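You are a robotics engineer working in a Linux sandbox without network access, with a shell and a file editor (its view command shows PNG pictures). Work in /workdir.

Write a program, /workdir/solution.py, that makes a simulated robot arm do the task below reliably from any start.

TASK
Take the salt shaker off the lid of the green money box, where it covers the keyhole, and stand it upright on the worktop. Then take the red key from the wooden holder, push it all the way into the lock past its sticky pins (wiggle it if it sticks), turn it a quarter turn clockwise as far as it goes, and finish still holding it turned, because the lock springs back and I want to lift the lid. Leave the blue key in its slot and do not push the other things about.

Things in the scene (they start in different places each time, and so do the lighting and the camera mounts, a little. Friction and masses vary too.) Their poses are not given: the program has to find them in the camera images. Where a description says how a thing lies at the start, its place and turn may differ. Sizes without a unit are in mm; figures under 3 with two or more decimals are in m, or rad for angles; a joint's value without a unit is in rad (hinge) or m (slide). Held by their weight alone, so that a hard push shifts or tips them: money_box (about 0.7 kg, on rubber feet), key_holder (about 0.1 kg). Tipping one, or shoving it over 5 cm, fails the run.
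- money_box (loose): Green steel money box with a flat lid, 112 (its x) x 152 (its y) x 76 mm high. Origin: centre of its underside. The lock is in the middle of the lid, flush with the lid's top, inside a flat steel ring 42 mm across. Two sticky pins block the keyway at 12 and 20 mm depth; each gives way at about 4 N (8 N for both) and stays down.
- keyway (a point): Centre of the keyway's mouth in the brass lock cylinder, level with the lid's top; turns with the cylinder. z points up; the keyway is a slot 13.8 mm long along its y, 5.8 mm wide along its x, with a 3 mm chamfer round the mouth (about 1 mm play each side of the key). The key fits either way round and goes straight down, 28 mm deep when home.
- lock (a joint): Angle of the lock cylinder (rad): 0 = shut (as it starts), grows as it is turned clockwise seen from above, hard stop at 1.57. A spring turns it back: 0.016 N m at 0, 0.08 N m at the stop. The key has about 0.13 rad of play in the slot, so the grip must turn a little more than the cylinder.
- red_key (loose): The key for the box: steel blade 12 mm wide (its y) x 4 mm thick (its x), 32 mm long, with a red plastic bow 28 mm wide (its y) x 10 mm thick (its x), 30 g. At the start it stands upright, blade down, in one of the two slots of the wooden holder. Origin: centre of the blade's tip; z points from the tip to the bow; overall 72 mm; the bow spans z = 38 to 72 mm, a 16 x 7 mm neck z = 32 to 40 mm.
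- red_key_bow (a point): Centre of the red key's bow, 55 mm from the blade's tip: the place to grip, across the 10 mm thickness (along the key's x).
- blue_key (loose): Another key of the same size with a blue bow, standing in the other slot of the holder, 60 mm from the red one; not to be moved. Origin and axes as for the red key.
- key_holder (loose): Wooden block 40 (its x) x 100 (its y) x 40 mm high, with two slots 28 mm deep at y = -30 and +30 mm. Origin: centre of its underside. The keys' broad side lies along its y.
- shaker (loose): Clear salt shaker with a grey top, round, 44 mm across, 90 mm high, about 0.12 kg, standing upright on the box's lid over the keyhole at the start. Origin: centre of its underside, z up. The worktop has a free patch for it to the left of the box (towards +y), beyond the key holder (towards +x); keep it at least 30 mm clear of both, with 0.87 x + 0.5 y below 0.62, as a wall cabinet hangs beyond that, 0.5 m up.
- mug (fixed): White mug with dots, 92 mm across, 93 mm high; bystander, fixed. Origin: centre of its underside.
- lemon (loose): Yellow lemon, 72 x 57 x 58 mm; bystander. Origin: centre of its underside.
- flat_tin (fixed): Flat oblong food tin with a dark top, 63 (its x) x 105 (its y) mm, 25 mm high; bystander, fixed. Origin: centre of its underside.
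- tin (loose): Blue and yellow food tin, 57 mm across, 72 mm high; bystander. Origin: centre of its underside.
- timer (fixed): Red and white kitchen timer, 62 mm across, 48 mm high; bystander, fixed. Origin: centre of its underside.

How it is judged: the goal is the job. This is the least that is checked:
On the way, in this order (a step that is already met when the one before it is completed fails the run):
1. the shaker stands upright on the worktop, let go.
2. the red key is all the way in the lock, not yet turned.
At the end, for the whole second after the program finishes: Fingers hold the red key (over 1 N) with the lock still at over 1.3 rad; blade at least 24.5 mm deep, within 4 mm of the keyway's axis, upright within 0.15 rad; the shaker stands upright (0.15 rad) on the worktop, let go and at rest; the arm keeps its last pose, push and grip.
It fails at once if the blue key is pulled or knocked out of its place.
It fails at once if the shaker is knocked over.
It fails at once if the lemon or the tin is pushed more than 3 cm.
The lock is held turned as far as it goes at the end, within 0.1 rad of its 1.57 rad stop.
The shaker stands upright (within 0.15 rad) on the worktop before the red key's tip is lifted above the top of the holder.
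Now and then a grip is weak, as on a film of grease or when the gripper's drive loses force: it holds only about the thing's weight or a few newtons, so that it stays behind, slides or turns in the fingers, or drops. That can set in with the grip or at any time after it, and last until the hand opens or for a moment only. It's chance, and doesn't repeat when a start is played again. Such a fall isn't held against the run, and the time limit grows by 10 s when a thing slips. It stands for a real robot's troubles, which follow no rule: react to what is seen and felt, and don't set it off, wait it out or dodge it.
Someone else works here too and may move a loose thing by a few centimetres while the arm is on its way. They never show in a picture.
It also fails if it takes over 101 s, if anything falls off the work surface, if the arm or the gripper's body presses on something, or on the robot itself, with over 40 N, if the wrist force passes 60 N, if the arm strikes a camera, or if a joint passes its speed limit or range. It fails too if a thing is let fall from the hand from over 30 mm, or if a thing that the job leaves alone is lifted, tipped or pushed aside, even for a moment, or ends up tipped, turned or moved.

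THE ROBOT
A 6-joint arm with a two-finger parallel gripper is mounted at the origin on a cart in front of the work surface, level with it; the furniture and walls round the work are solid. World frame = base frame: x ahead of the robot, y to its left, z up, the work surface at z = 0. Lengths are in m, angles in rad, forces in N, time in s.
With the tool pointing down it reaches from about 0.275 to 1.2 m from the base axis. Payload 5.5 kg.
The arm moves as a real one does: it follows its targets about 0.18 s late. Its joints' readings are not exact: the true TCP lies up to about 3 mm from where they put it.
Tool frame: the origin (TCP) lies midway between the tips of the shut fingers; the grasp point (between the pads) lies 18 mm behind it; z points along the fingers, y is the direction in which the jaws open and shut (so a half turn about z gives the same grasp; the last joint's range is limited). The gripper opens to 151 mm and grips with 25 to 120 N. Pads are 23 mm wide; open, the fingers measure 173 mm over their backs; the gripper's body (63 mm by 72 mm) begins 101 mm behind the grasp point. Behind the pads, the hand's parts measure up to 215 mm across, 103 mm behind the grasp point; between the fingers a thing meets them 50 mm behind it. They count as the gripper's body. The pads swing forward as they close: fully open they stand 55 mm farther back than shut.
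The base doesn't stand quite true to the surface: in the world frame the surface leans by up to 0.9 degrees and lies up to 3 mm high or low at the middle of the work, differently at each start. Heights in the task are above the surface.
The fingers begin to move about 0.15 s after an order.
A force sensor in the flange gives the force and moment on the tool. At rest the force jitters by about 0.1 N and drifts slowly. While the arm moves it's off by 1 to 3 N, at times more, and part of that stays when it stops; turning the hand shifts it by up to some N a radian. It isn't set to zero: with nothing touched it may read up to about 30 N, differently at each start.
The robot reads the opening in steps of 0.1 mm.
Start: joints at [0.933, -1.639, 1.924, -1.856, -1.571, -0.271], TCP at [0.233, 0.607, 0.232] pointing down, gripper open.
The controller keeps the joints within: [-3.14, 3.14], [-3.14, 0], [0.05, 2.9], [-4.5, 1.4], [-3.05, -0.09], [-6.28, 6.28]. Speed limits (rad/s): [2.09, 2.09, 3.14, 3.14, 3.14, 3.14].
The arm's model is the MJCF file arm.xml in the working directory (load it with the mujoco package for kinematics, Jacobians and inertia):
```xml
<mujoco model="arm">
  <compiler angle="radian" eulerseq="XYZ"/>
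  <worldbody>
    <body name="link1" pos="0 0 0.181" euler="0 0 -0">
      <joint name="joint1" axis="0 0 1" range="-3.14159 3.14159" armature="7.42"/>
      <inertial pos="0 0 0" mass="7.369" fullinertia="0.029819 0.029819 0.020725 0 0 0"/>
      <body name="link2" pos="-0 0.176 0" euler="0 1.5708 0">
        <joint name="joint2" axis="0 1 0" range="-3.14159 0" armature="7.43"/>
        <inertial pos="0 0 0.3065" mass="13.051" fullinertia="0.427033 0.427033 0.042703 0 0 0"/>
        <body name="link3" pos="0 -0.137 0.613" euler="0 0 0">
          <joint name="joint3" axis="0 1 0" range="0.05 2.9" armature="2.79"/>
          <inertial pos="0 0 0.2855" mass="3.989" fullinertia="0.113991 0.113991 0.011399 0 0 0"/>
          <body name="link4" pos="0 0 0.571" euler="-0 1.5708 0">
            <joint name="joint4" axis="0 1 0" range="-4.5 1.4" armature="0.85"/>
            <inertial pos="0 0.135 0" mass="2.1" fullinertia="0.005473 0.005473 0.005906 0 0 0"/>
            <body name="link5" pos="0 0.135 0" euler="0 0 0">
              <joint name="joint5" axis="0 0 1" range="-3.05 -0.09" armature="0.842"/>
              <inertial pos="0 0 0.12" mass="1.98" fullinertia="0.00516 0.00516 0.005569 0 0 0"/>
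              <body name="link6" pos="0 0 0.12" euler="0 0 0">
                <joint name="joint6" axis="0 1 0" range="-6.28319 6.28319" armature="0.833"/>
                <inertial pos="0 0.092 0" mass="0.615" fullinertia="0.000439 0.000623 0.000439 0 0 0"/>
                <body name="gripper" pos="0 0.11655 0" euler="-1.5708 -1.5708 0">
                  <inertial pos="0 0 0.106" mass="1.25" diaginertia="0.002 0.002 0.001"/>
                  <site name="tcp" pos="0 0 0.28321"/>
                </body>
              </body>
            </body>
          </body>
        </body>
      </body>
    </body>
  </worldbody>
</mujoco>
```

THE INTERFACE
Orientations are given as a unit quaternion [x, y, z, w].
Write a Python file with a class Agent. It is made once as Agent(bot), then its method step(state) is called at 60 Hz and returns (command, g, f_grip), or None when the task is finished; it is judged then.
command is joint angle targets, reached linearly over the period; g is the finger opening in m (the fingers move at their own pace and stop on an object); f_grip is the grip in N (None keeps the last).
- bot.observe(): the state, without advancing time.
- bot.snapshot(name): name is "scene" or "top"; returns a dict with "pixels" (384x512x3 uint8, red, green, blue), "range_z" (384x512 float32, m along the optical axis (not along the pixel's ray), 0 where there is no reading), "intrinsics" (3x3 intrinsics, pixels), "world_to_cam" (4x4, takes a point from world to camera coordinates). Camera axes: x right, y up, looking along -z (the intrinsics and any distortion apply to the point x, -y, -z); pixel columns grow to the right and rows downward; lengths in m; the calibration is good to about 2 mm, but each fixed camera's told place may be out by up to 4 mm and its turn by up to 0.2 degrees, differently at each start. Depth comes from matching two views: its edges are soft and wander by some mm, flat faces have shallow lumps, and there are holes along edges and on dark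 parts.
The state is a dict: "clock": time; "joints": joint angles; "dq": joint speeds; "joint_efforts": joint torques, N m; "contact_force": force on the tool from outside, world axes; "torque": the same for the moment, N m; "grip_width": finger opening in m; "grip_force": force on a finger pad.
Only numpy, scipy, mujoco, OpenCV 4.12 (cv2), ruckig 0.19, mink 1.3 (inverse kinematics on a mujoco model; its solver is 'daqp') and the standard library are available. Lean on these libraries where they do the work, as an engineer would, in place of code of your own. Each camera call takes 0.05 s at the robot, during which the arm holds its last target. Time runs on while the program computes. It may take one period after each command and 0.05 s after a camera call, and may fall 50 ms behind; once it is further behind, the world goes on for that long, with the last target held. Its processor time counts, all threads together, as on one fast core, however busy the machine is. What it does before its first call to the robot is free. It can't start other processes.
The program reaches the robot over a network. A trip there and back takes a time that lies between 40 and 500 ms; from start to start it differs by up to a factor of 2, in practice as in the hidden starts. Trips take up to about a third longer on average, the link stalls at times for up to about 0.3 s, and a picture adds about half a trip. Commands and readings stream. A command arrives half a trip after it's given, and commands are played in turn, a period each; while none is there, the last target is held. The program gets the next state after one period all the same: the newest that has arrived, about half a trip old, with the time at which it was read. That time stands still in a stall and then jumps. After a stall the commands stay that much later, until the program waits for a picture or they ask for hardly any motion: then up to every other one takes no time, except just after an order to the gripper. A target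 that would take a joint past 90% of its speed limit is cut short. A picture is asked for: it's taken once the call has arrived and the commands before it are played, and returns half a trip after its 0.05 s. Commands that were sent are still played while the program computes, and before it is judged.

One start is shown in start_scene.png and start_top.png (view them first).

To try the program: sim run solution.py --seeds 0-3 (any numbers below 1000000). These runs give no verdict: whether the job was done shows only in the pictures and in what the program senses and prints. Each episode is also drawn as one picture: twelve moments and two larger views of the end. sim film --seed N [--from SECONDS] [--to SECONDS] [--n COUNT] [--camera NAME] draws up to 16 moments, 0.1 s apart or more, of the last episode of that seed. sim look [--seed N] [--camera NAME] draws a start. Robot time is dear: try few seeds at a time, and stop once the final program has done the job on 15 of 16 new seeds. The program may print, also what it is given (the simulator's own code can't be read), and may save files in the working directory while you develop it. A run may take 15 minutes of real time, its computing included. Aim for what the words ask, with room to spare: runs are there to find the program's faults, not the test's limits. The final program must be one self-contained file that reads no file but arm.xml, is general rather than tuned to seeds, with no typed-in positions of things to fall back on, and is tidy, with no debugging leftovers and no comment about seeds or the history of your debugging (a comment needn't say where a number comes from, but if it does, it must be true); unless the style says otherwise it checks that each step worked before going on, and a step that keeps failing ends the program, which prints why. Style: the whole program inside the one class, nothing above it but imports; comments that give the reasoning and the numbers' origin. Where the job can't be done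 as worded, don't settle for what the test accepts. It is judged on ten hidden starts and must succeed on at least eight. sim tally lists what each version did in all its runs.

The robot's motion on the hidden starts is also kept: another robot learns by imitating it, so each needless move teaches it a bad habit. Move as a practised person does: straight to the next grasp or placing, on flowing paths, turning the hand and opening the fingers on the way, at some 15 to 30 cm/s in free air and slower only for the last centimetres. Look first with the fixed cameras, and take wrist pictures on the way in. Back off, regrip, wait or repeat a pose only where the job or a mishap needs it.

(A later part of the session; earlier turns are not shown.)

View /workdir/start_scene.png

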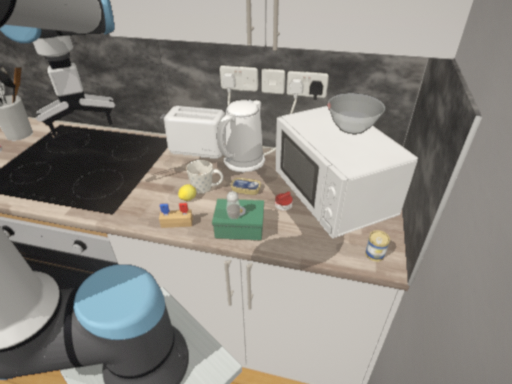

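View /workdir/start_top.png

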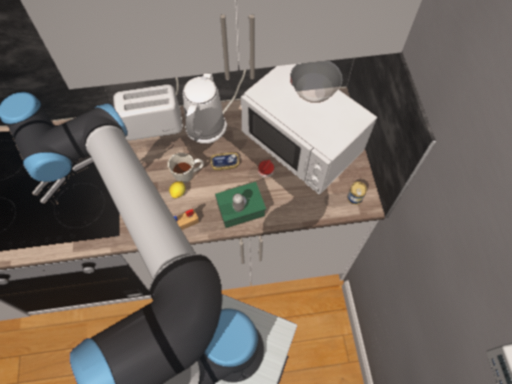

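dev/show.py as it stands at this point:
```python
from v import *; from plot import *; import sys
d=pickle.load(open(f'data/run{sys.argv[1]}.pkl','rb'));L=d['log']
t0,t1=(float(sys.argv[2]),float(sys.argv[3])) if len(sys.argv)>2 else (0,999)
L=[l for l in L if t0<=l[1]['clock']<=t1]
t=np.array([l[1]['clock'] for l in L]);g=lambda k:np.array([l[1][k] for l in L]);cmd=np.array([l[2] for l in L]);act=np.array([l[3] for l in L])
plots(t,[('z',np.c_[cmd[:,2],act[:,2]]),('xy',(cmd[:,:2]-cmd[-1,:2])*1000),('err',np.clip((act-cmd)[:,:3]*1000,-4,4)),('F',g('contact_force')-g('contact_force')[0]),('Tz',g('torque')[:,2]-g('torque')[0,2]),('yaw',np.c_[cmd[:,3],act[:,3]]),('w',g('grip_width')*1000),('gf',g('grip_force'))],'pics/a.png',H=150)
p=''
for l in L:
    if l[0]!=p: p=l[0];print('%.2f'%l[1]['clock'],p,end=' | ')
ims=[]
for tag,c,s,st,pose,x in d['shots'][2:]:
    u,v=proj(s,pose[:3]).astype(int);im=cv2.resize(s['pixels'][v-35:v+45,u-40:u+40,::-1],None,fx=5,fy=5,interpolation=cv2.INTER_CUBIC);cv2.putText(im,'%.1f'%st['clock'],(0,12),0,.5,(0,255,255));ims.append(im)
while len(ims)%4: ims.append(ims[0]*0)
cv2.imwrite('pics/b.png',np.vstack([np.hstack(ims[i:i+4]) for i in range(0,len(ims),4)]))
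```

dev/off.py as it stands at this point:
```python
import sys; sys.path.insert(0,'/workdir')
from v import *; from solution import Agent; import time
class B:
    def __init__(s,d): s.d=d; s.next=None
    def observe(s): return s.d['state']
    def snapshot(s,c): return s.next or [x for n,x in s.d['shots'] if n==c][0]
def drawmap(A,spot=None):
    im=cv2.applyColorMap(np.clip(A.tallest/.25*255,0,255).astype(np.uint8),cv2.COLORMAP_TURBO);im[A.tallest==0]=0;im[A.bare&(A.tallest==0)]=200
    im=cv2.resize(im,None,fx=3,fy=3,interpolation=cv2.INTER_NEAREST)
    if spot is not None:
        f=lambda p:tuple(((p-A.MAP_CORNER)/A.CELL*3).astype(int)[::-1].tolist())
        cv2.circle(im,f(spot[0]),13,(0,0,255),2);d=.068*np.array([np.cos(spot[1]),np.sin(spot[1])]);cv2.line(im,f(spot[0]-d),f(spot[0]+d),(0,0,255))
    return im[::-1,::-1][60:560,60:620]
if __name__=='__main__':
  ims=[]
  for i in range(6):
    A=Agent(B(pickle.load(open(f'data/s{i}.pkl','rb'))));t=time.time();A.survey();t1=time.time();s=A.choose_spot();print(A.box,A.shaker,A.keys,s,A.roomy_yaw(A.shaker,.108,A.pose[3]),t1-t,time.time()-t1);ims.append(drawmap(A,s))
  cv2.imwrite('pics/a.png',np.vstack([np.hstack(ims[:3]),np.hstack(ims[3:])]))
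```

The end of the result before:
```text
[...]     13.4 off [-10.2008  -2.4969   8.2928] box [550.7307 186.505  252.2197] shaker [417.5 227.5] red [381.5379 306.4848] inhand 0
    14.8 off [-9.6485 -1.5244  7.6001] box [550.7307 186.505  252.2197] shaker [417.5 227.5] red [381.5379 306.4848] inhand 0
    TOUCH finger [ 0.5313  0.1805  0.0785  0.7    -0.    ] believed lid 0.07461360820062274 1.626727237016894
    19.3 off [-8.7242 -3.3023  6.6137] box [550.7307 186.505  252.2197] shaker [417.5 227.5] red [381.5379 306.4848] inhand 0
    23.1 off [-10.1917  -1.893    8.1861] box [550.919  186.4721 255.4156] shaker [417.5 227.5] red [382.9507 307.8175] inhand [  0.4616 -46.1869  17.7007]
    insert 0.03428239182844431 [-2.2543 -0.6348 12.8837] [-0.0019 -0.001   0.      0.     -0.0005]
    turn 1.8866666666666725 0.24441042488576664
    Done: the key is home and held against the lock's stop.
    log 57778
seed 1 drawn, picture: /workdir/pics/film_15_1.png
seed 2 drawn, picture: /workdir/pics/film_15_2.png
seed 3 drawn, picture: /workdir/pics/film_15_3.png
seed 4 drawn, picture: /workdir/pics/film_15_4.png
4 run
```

```bash
cd /workdir; python dev/show.py 4 18 50; cp pics/a.png pics/c.png; echo; python dev/show.py 1 33 60
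```

View /workdir/pics/c.png

View /workdir/pics/a.png

```text
18.01 take_key/take_key/travel | 18.84 take_key/take_key/look/until | 19.04 take_key/take_key/travel | 20.12 take_key/take_key/grip/until | 20.73 carry_key/travel | 22.61 carry_key/sight_key/look/until | 22.83 insert_key/travel | 23.64 insert_key/until | 23.91 insert_key | 32.58 turn_key | 34.49 turn_key/until | 34.88 turn_key | 37.52 turn_key/until | 
33.00 carry_key/travel | 33.12 carry_key/sight_key/look/until | 33.27 insert_key/travel | 34.25 insert_key/until | 34.58 insert_key | 42.58 turn_key | 44.52 turn_key/until | 44.84 turn_key | 47.46 turn_key/until |
```

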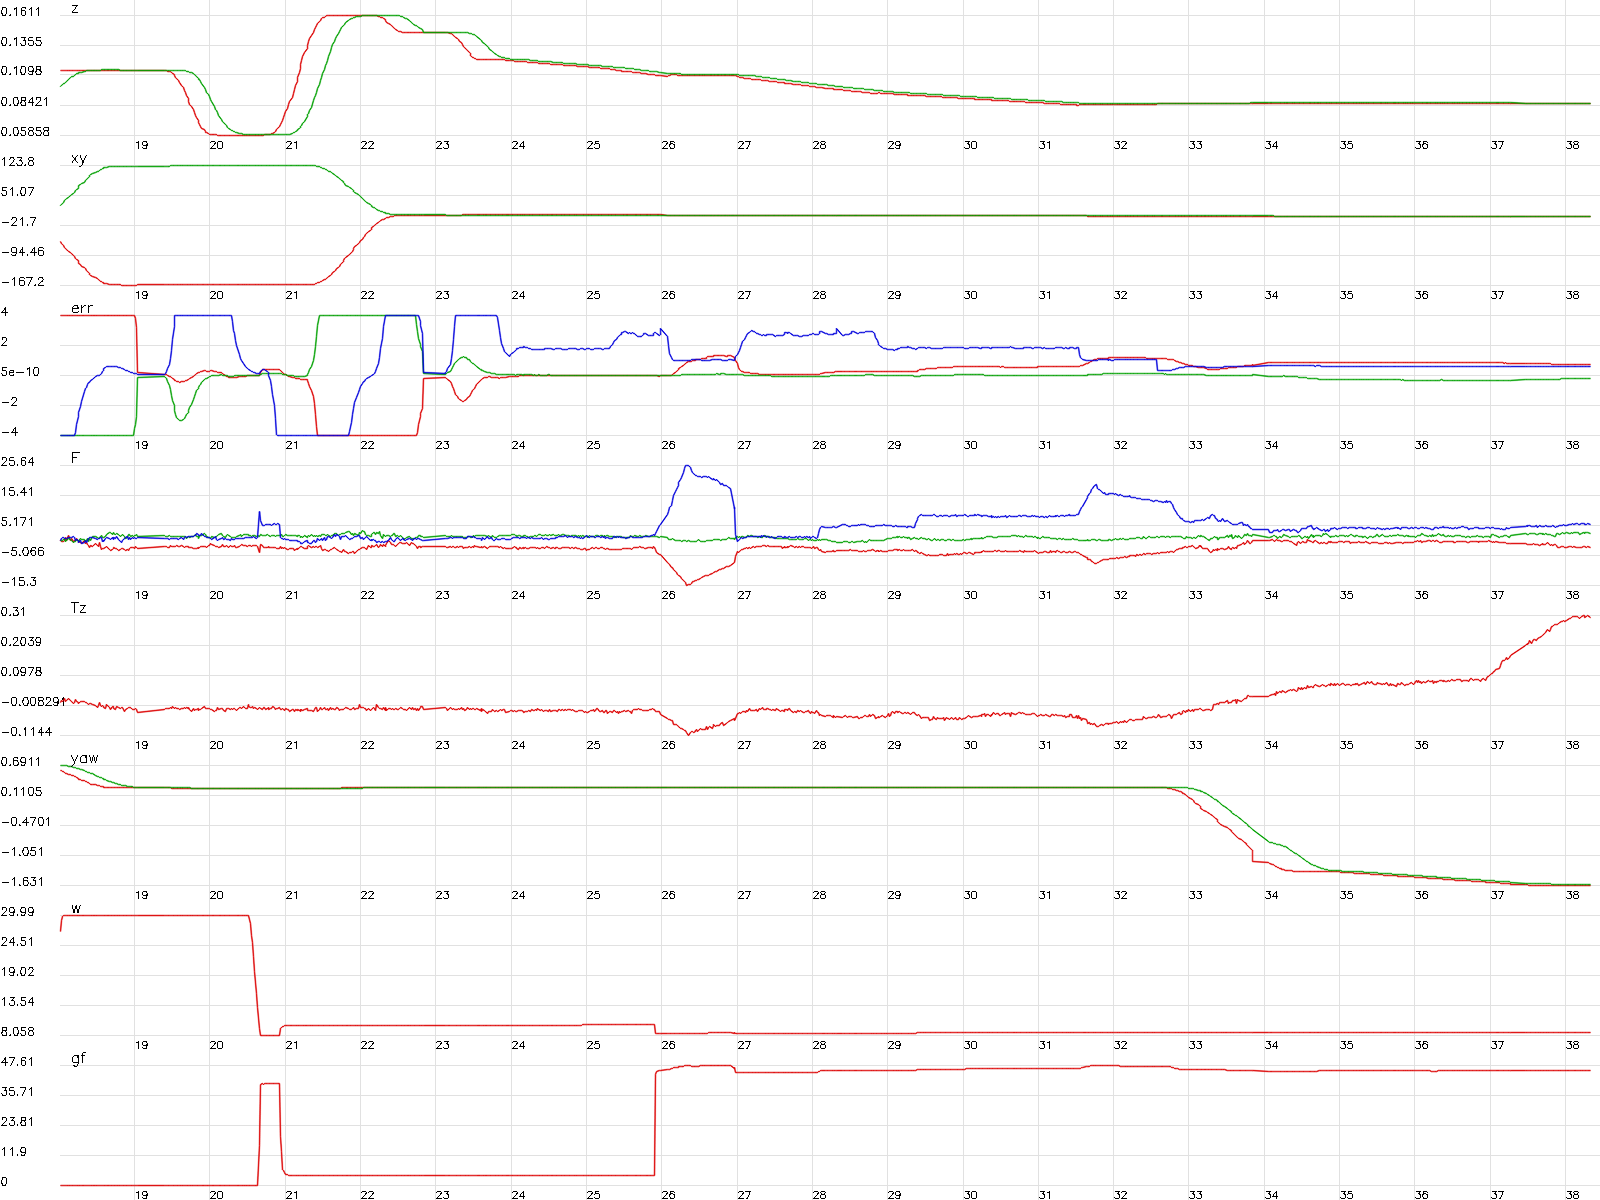

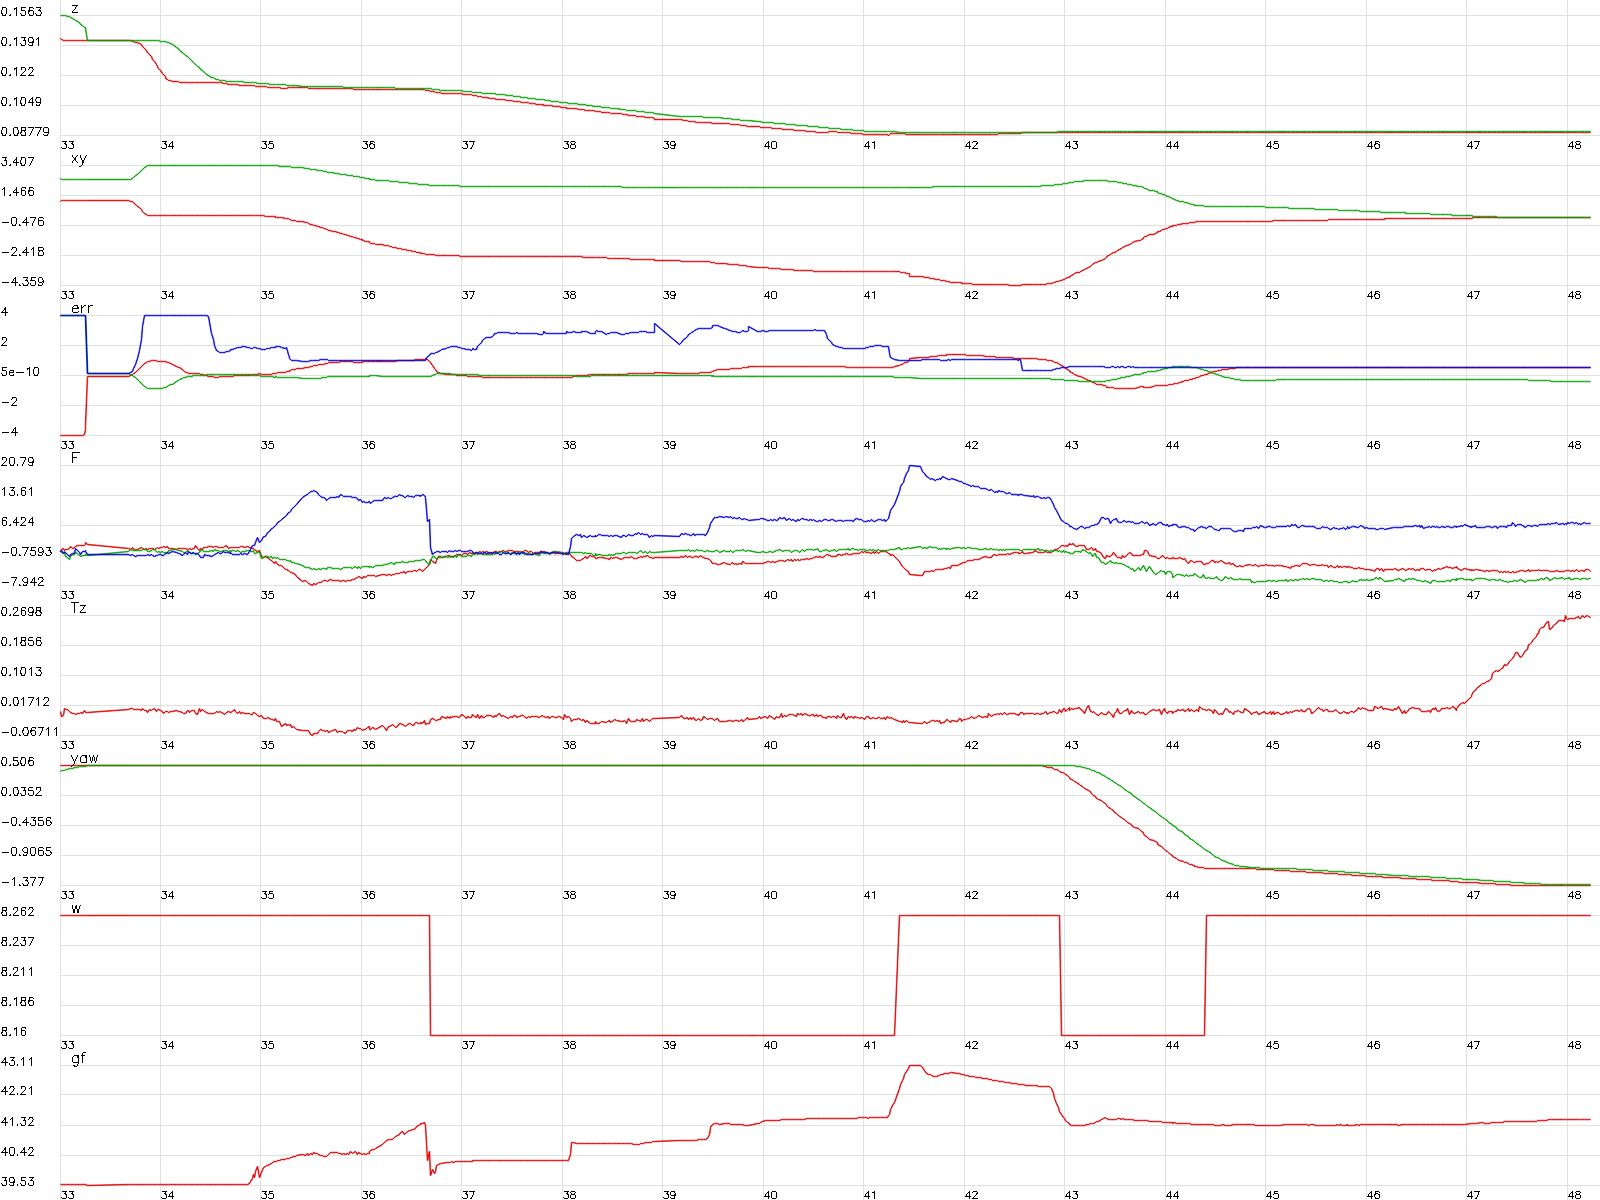

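```bash
cd /workdir; cat > dev/hcal.py <<'E'
from off import *
touch={1:.0768,2:.0746,3:.0726,4:.0785};txy={1:(.4615,.0727),2:(.4476,.0944),3:(.4321,.1662),4:(.5313,.1805)}
rows=[]
for seed in touch:
    d=pickle.load(open(f'data/run{seed}.pkl','rb'));b=B({'state':d['shots'][0][3],'shots':[(s[1],s[2]) for s in d['shots']]});A=Agent(b);A.survey()
    oz=A.over(A.plane,np.array(txy[seed]),.076)[2]-touch[seed]+.0015
    hre=A.housing_range_error;A.housing_range_error=lambda *a:0;blue=[]
    for tag,c,s,st,pose,x in d['shots'][2:]:
        b.next=s;A.state=st;A.pose=pose;v=A.picture('scene');hold=st['grip_width']<.013
        hi=v.blue&(v.height>.045)&(np.linalg.norm(v.xyz[...,:2]-A.keys[1],axis=2)<.04);blue.append(A.cast(v,hi,.07).mean(0))
        if pose[2]<.1: continue
        A.in_hand=np.array([0,-.046,0]);A.sight_hand(v,hold);h=A.hand();ray=h[:3]-v.eye;ray/=np.linalg.norm(ray);A.offset+=ray*(oz-A.offset[2])/ray[2]
        axes=A.axes(*h[3:]);o=h[:3]+A.offset;Q=(v.xyz[v.depth>0]-o)@axes;e=(v.eye-o)@axes;Q=Q[(abs(Q[:,2]-.21)<.025)&(abs(Q[:,:2])<.06).all(1)]
        fx=Q[abs(Q[:,1])<.01,0]*np.sign(e[0]);fy=Q[abs(Q[:,0])<.022,1]*np.sign(e[1]);ang=np.degrees(np.arctan2(abs(e[1]),abs(e[0])))
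        print(seed,'%.1f'%st['clock'],'ang %.0f'%ang,'hx %.1f (%d) hy %.1f (%d)'%(np.median(fx[fx>.02])*1000,(fx>.02).sum(),np.median(fy[fy>.008])*1000,(fy>.008).sum()),'res %.1f'%(hre(v,h)*1000),A.offset*1000)
    print('blue',np.array(blue).T*1000)
E
python dev/hcal.py 2>/dev/null
```

```text
1 4.0 ang 64 hx 37.2 (49) hy 23.8 (308) res -7.4 [ 5.482   8.5513 -4.1139]
1 22.8 ang 68 hx 36.7 (23) hy 23.4 (257) res -6.9 [ 4.7161  7.9898 -4.1139]
1 24.3 ang 36 hx 36.8 (93) hy 21.0 (160) res -6.0 [ 3.6757  4.5906 -4.1139]
1 25.9 ang 4 hx 38.9 (131) hy 18.6 (6) res -4.9 [ 6.449   6.7484 -4.1139]
1 29.7 ang 54 hx 37.2 (65) hy 23.4 (207) res -7.8 [ 4.1999  7.0958 -4.1139]
1 33.7 ang 15 hx 37.9 (137) hy 23.2 (57) res -3.7 [ 4.7897  7.7897 -4.1139]
blue [[385.8318 385.0705 385.3491 385.4819 386.9958 383.2445 384.194 ]
 [336.1519 335.5554 334.1713 335.622  336.3364 331.9399 333.751 ]]
2 3.7 ang 67 hx 33.7 (67) hy 15.4 (297) res 3.4 [-8.6762  1.346   1.5509]
2 11.7 ang 70 hx 37.2 (42) hy 19.3 (271) res -1.5 [-4.8369  4.7401  1.5509]
2 13.3 ang 38 hx 36.7 (107) hy 21.5 (173) res -6.3 [-4.1034  4.9107  1.5509]
2 14.8 ang 7 hx 36.9 (139) hy 20.8 (5) res -2.2 [-3.3348  5.6747  1.5509]
2 19.9 ang 37 hx 36.7 (96) hy 23.1 (155) res -9.5 [-2.2622  4.0002  1.5509]
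2 23.8 ang 31 hx 38.3 (111) hy 21.2 (155) res -6.6 [-3.0199  7.3894  1.5509]
blue [[350.3343 350.5962 350.1972 349.8509 348.852  350.5037 350.2279]
 [242.1613 242.2548 242.8731 241.7796 239.2429 242.5718 242.3794]]
3 3.3 ang 68 hx 36.6 (46) hy 20.9 (297) res -3.4 [-3.981   1.3936  2.6447]
3 11.4 ang 72 hx 36.2 (21) hy 21.7 (274) res -3.9 [-3.9912  0.0788  2.6447]
3 12.8 ang 41 hx 36.3 (89) hy 20.8 (169) res -4.6 [-3.7221 -0.1807  2.6447]
3 14.2 ang 10 hx 36.7 (123) hy 21.8 (30) res -2.0 [-3.789   0.8805  2.6447]
3 18.5 ang 3 hx 38.5 (101) hy nan (0) res -3.8 [-4.3152  0.7247  2.6447]
3 22.0 ang 18 hx 36.6 (123) hy 20.7 (83) res -2.0 [-2.6907  1.959   2.6447]
blue [[472.0702 472.512  471.437  472.5843 472.3081 472.0153 472.3689]
 [352.0029 351.3199 350.8733 350.9638 350.5944 351.2675 350.2355]]
4 3.5 ang 67 hx 32.3 (56) hy 19.3 (269) res -1.5 [-9.6725 -0.0884  5.1204]
4 12.0 ang 69 hx 35.8 (41) hy 19.8 (248) res -2.0 [-8.7299 -0.577   5.1204]
4 13.4 ang 38 hx 36.7 (94) hy 23.6 (169) res -9.7 [-7.3482  0.4609  5.1204]
4 14.8 ang 6 hx 34.7 (116) hy 24.0 (14) res 0.4 [-7.4417  0.623   5.1204]
4 19.3 ang 44 hx 33.3 (85) hy 20.3 (177) res -3.3 [-7.6277 -1.5349  5.1204]
4 23.1 ang 31 hx 35.8 (108) hy 22.6 (126) res -9.6 [-7.2844  1.0707  5.1204]
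blue [[367.6695 366.798  368.4741 368.1918 366.9172 368.5936 367.691 ]
 [364.7853 362.6503 365.0709 364.6701 364.0831 365.7682 364.5781]]
```

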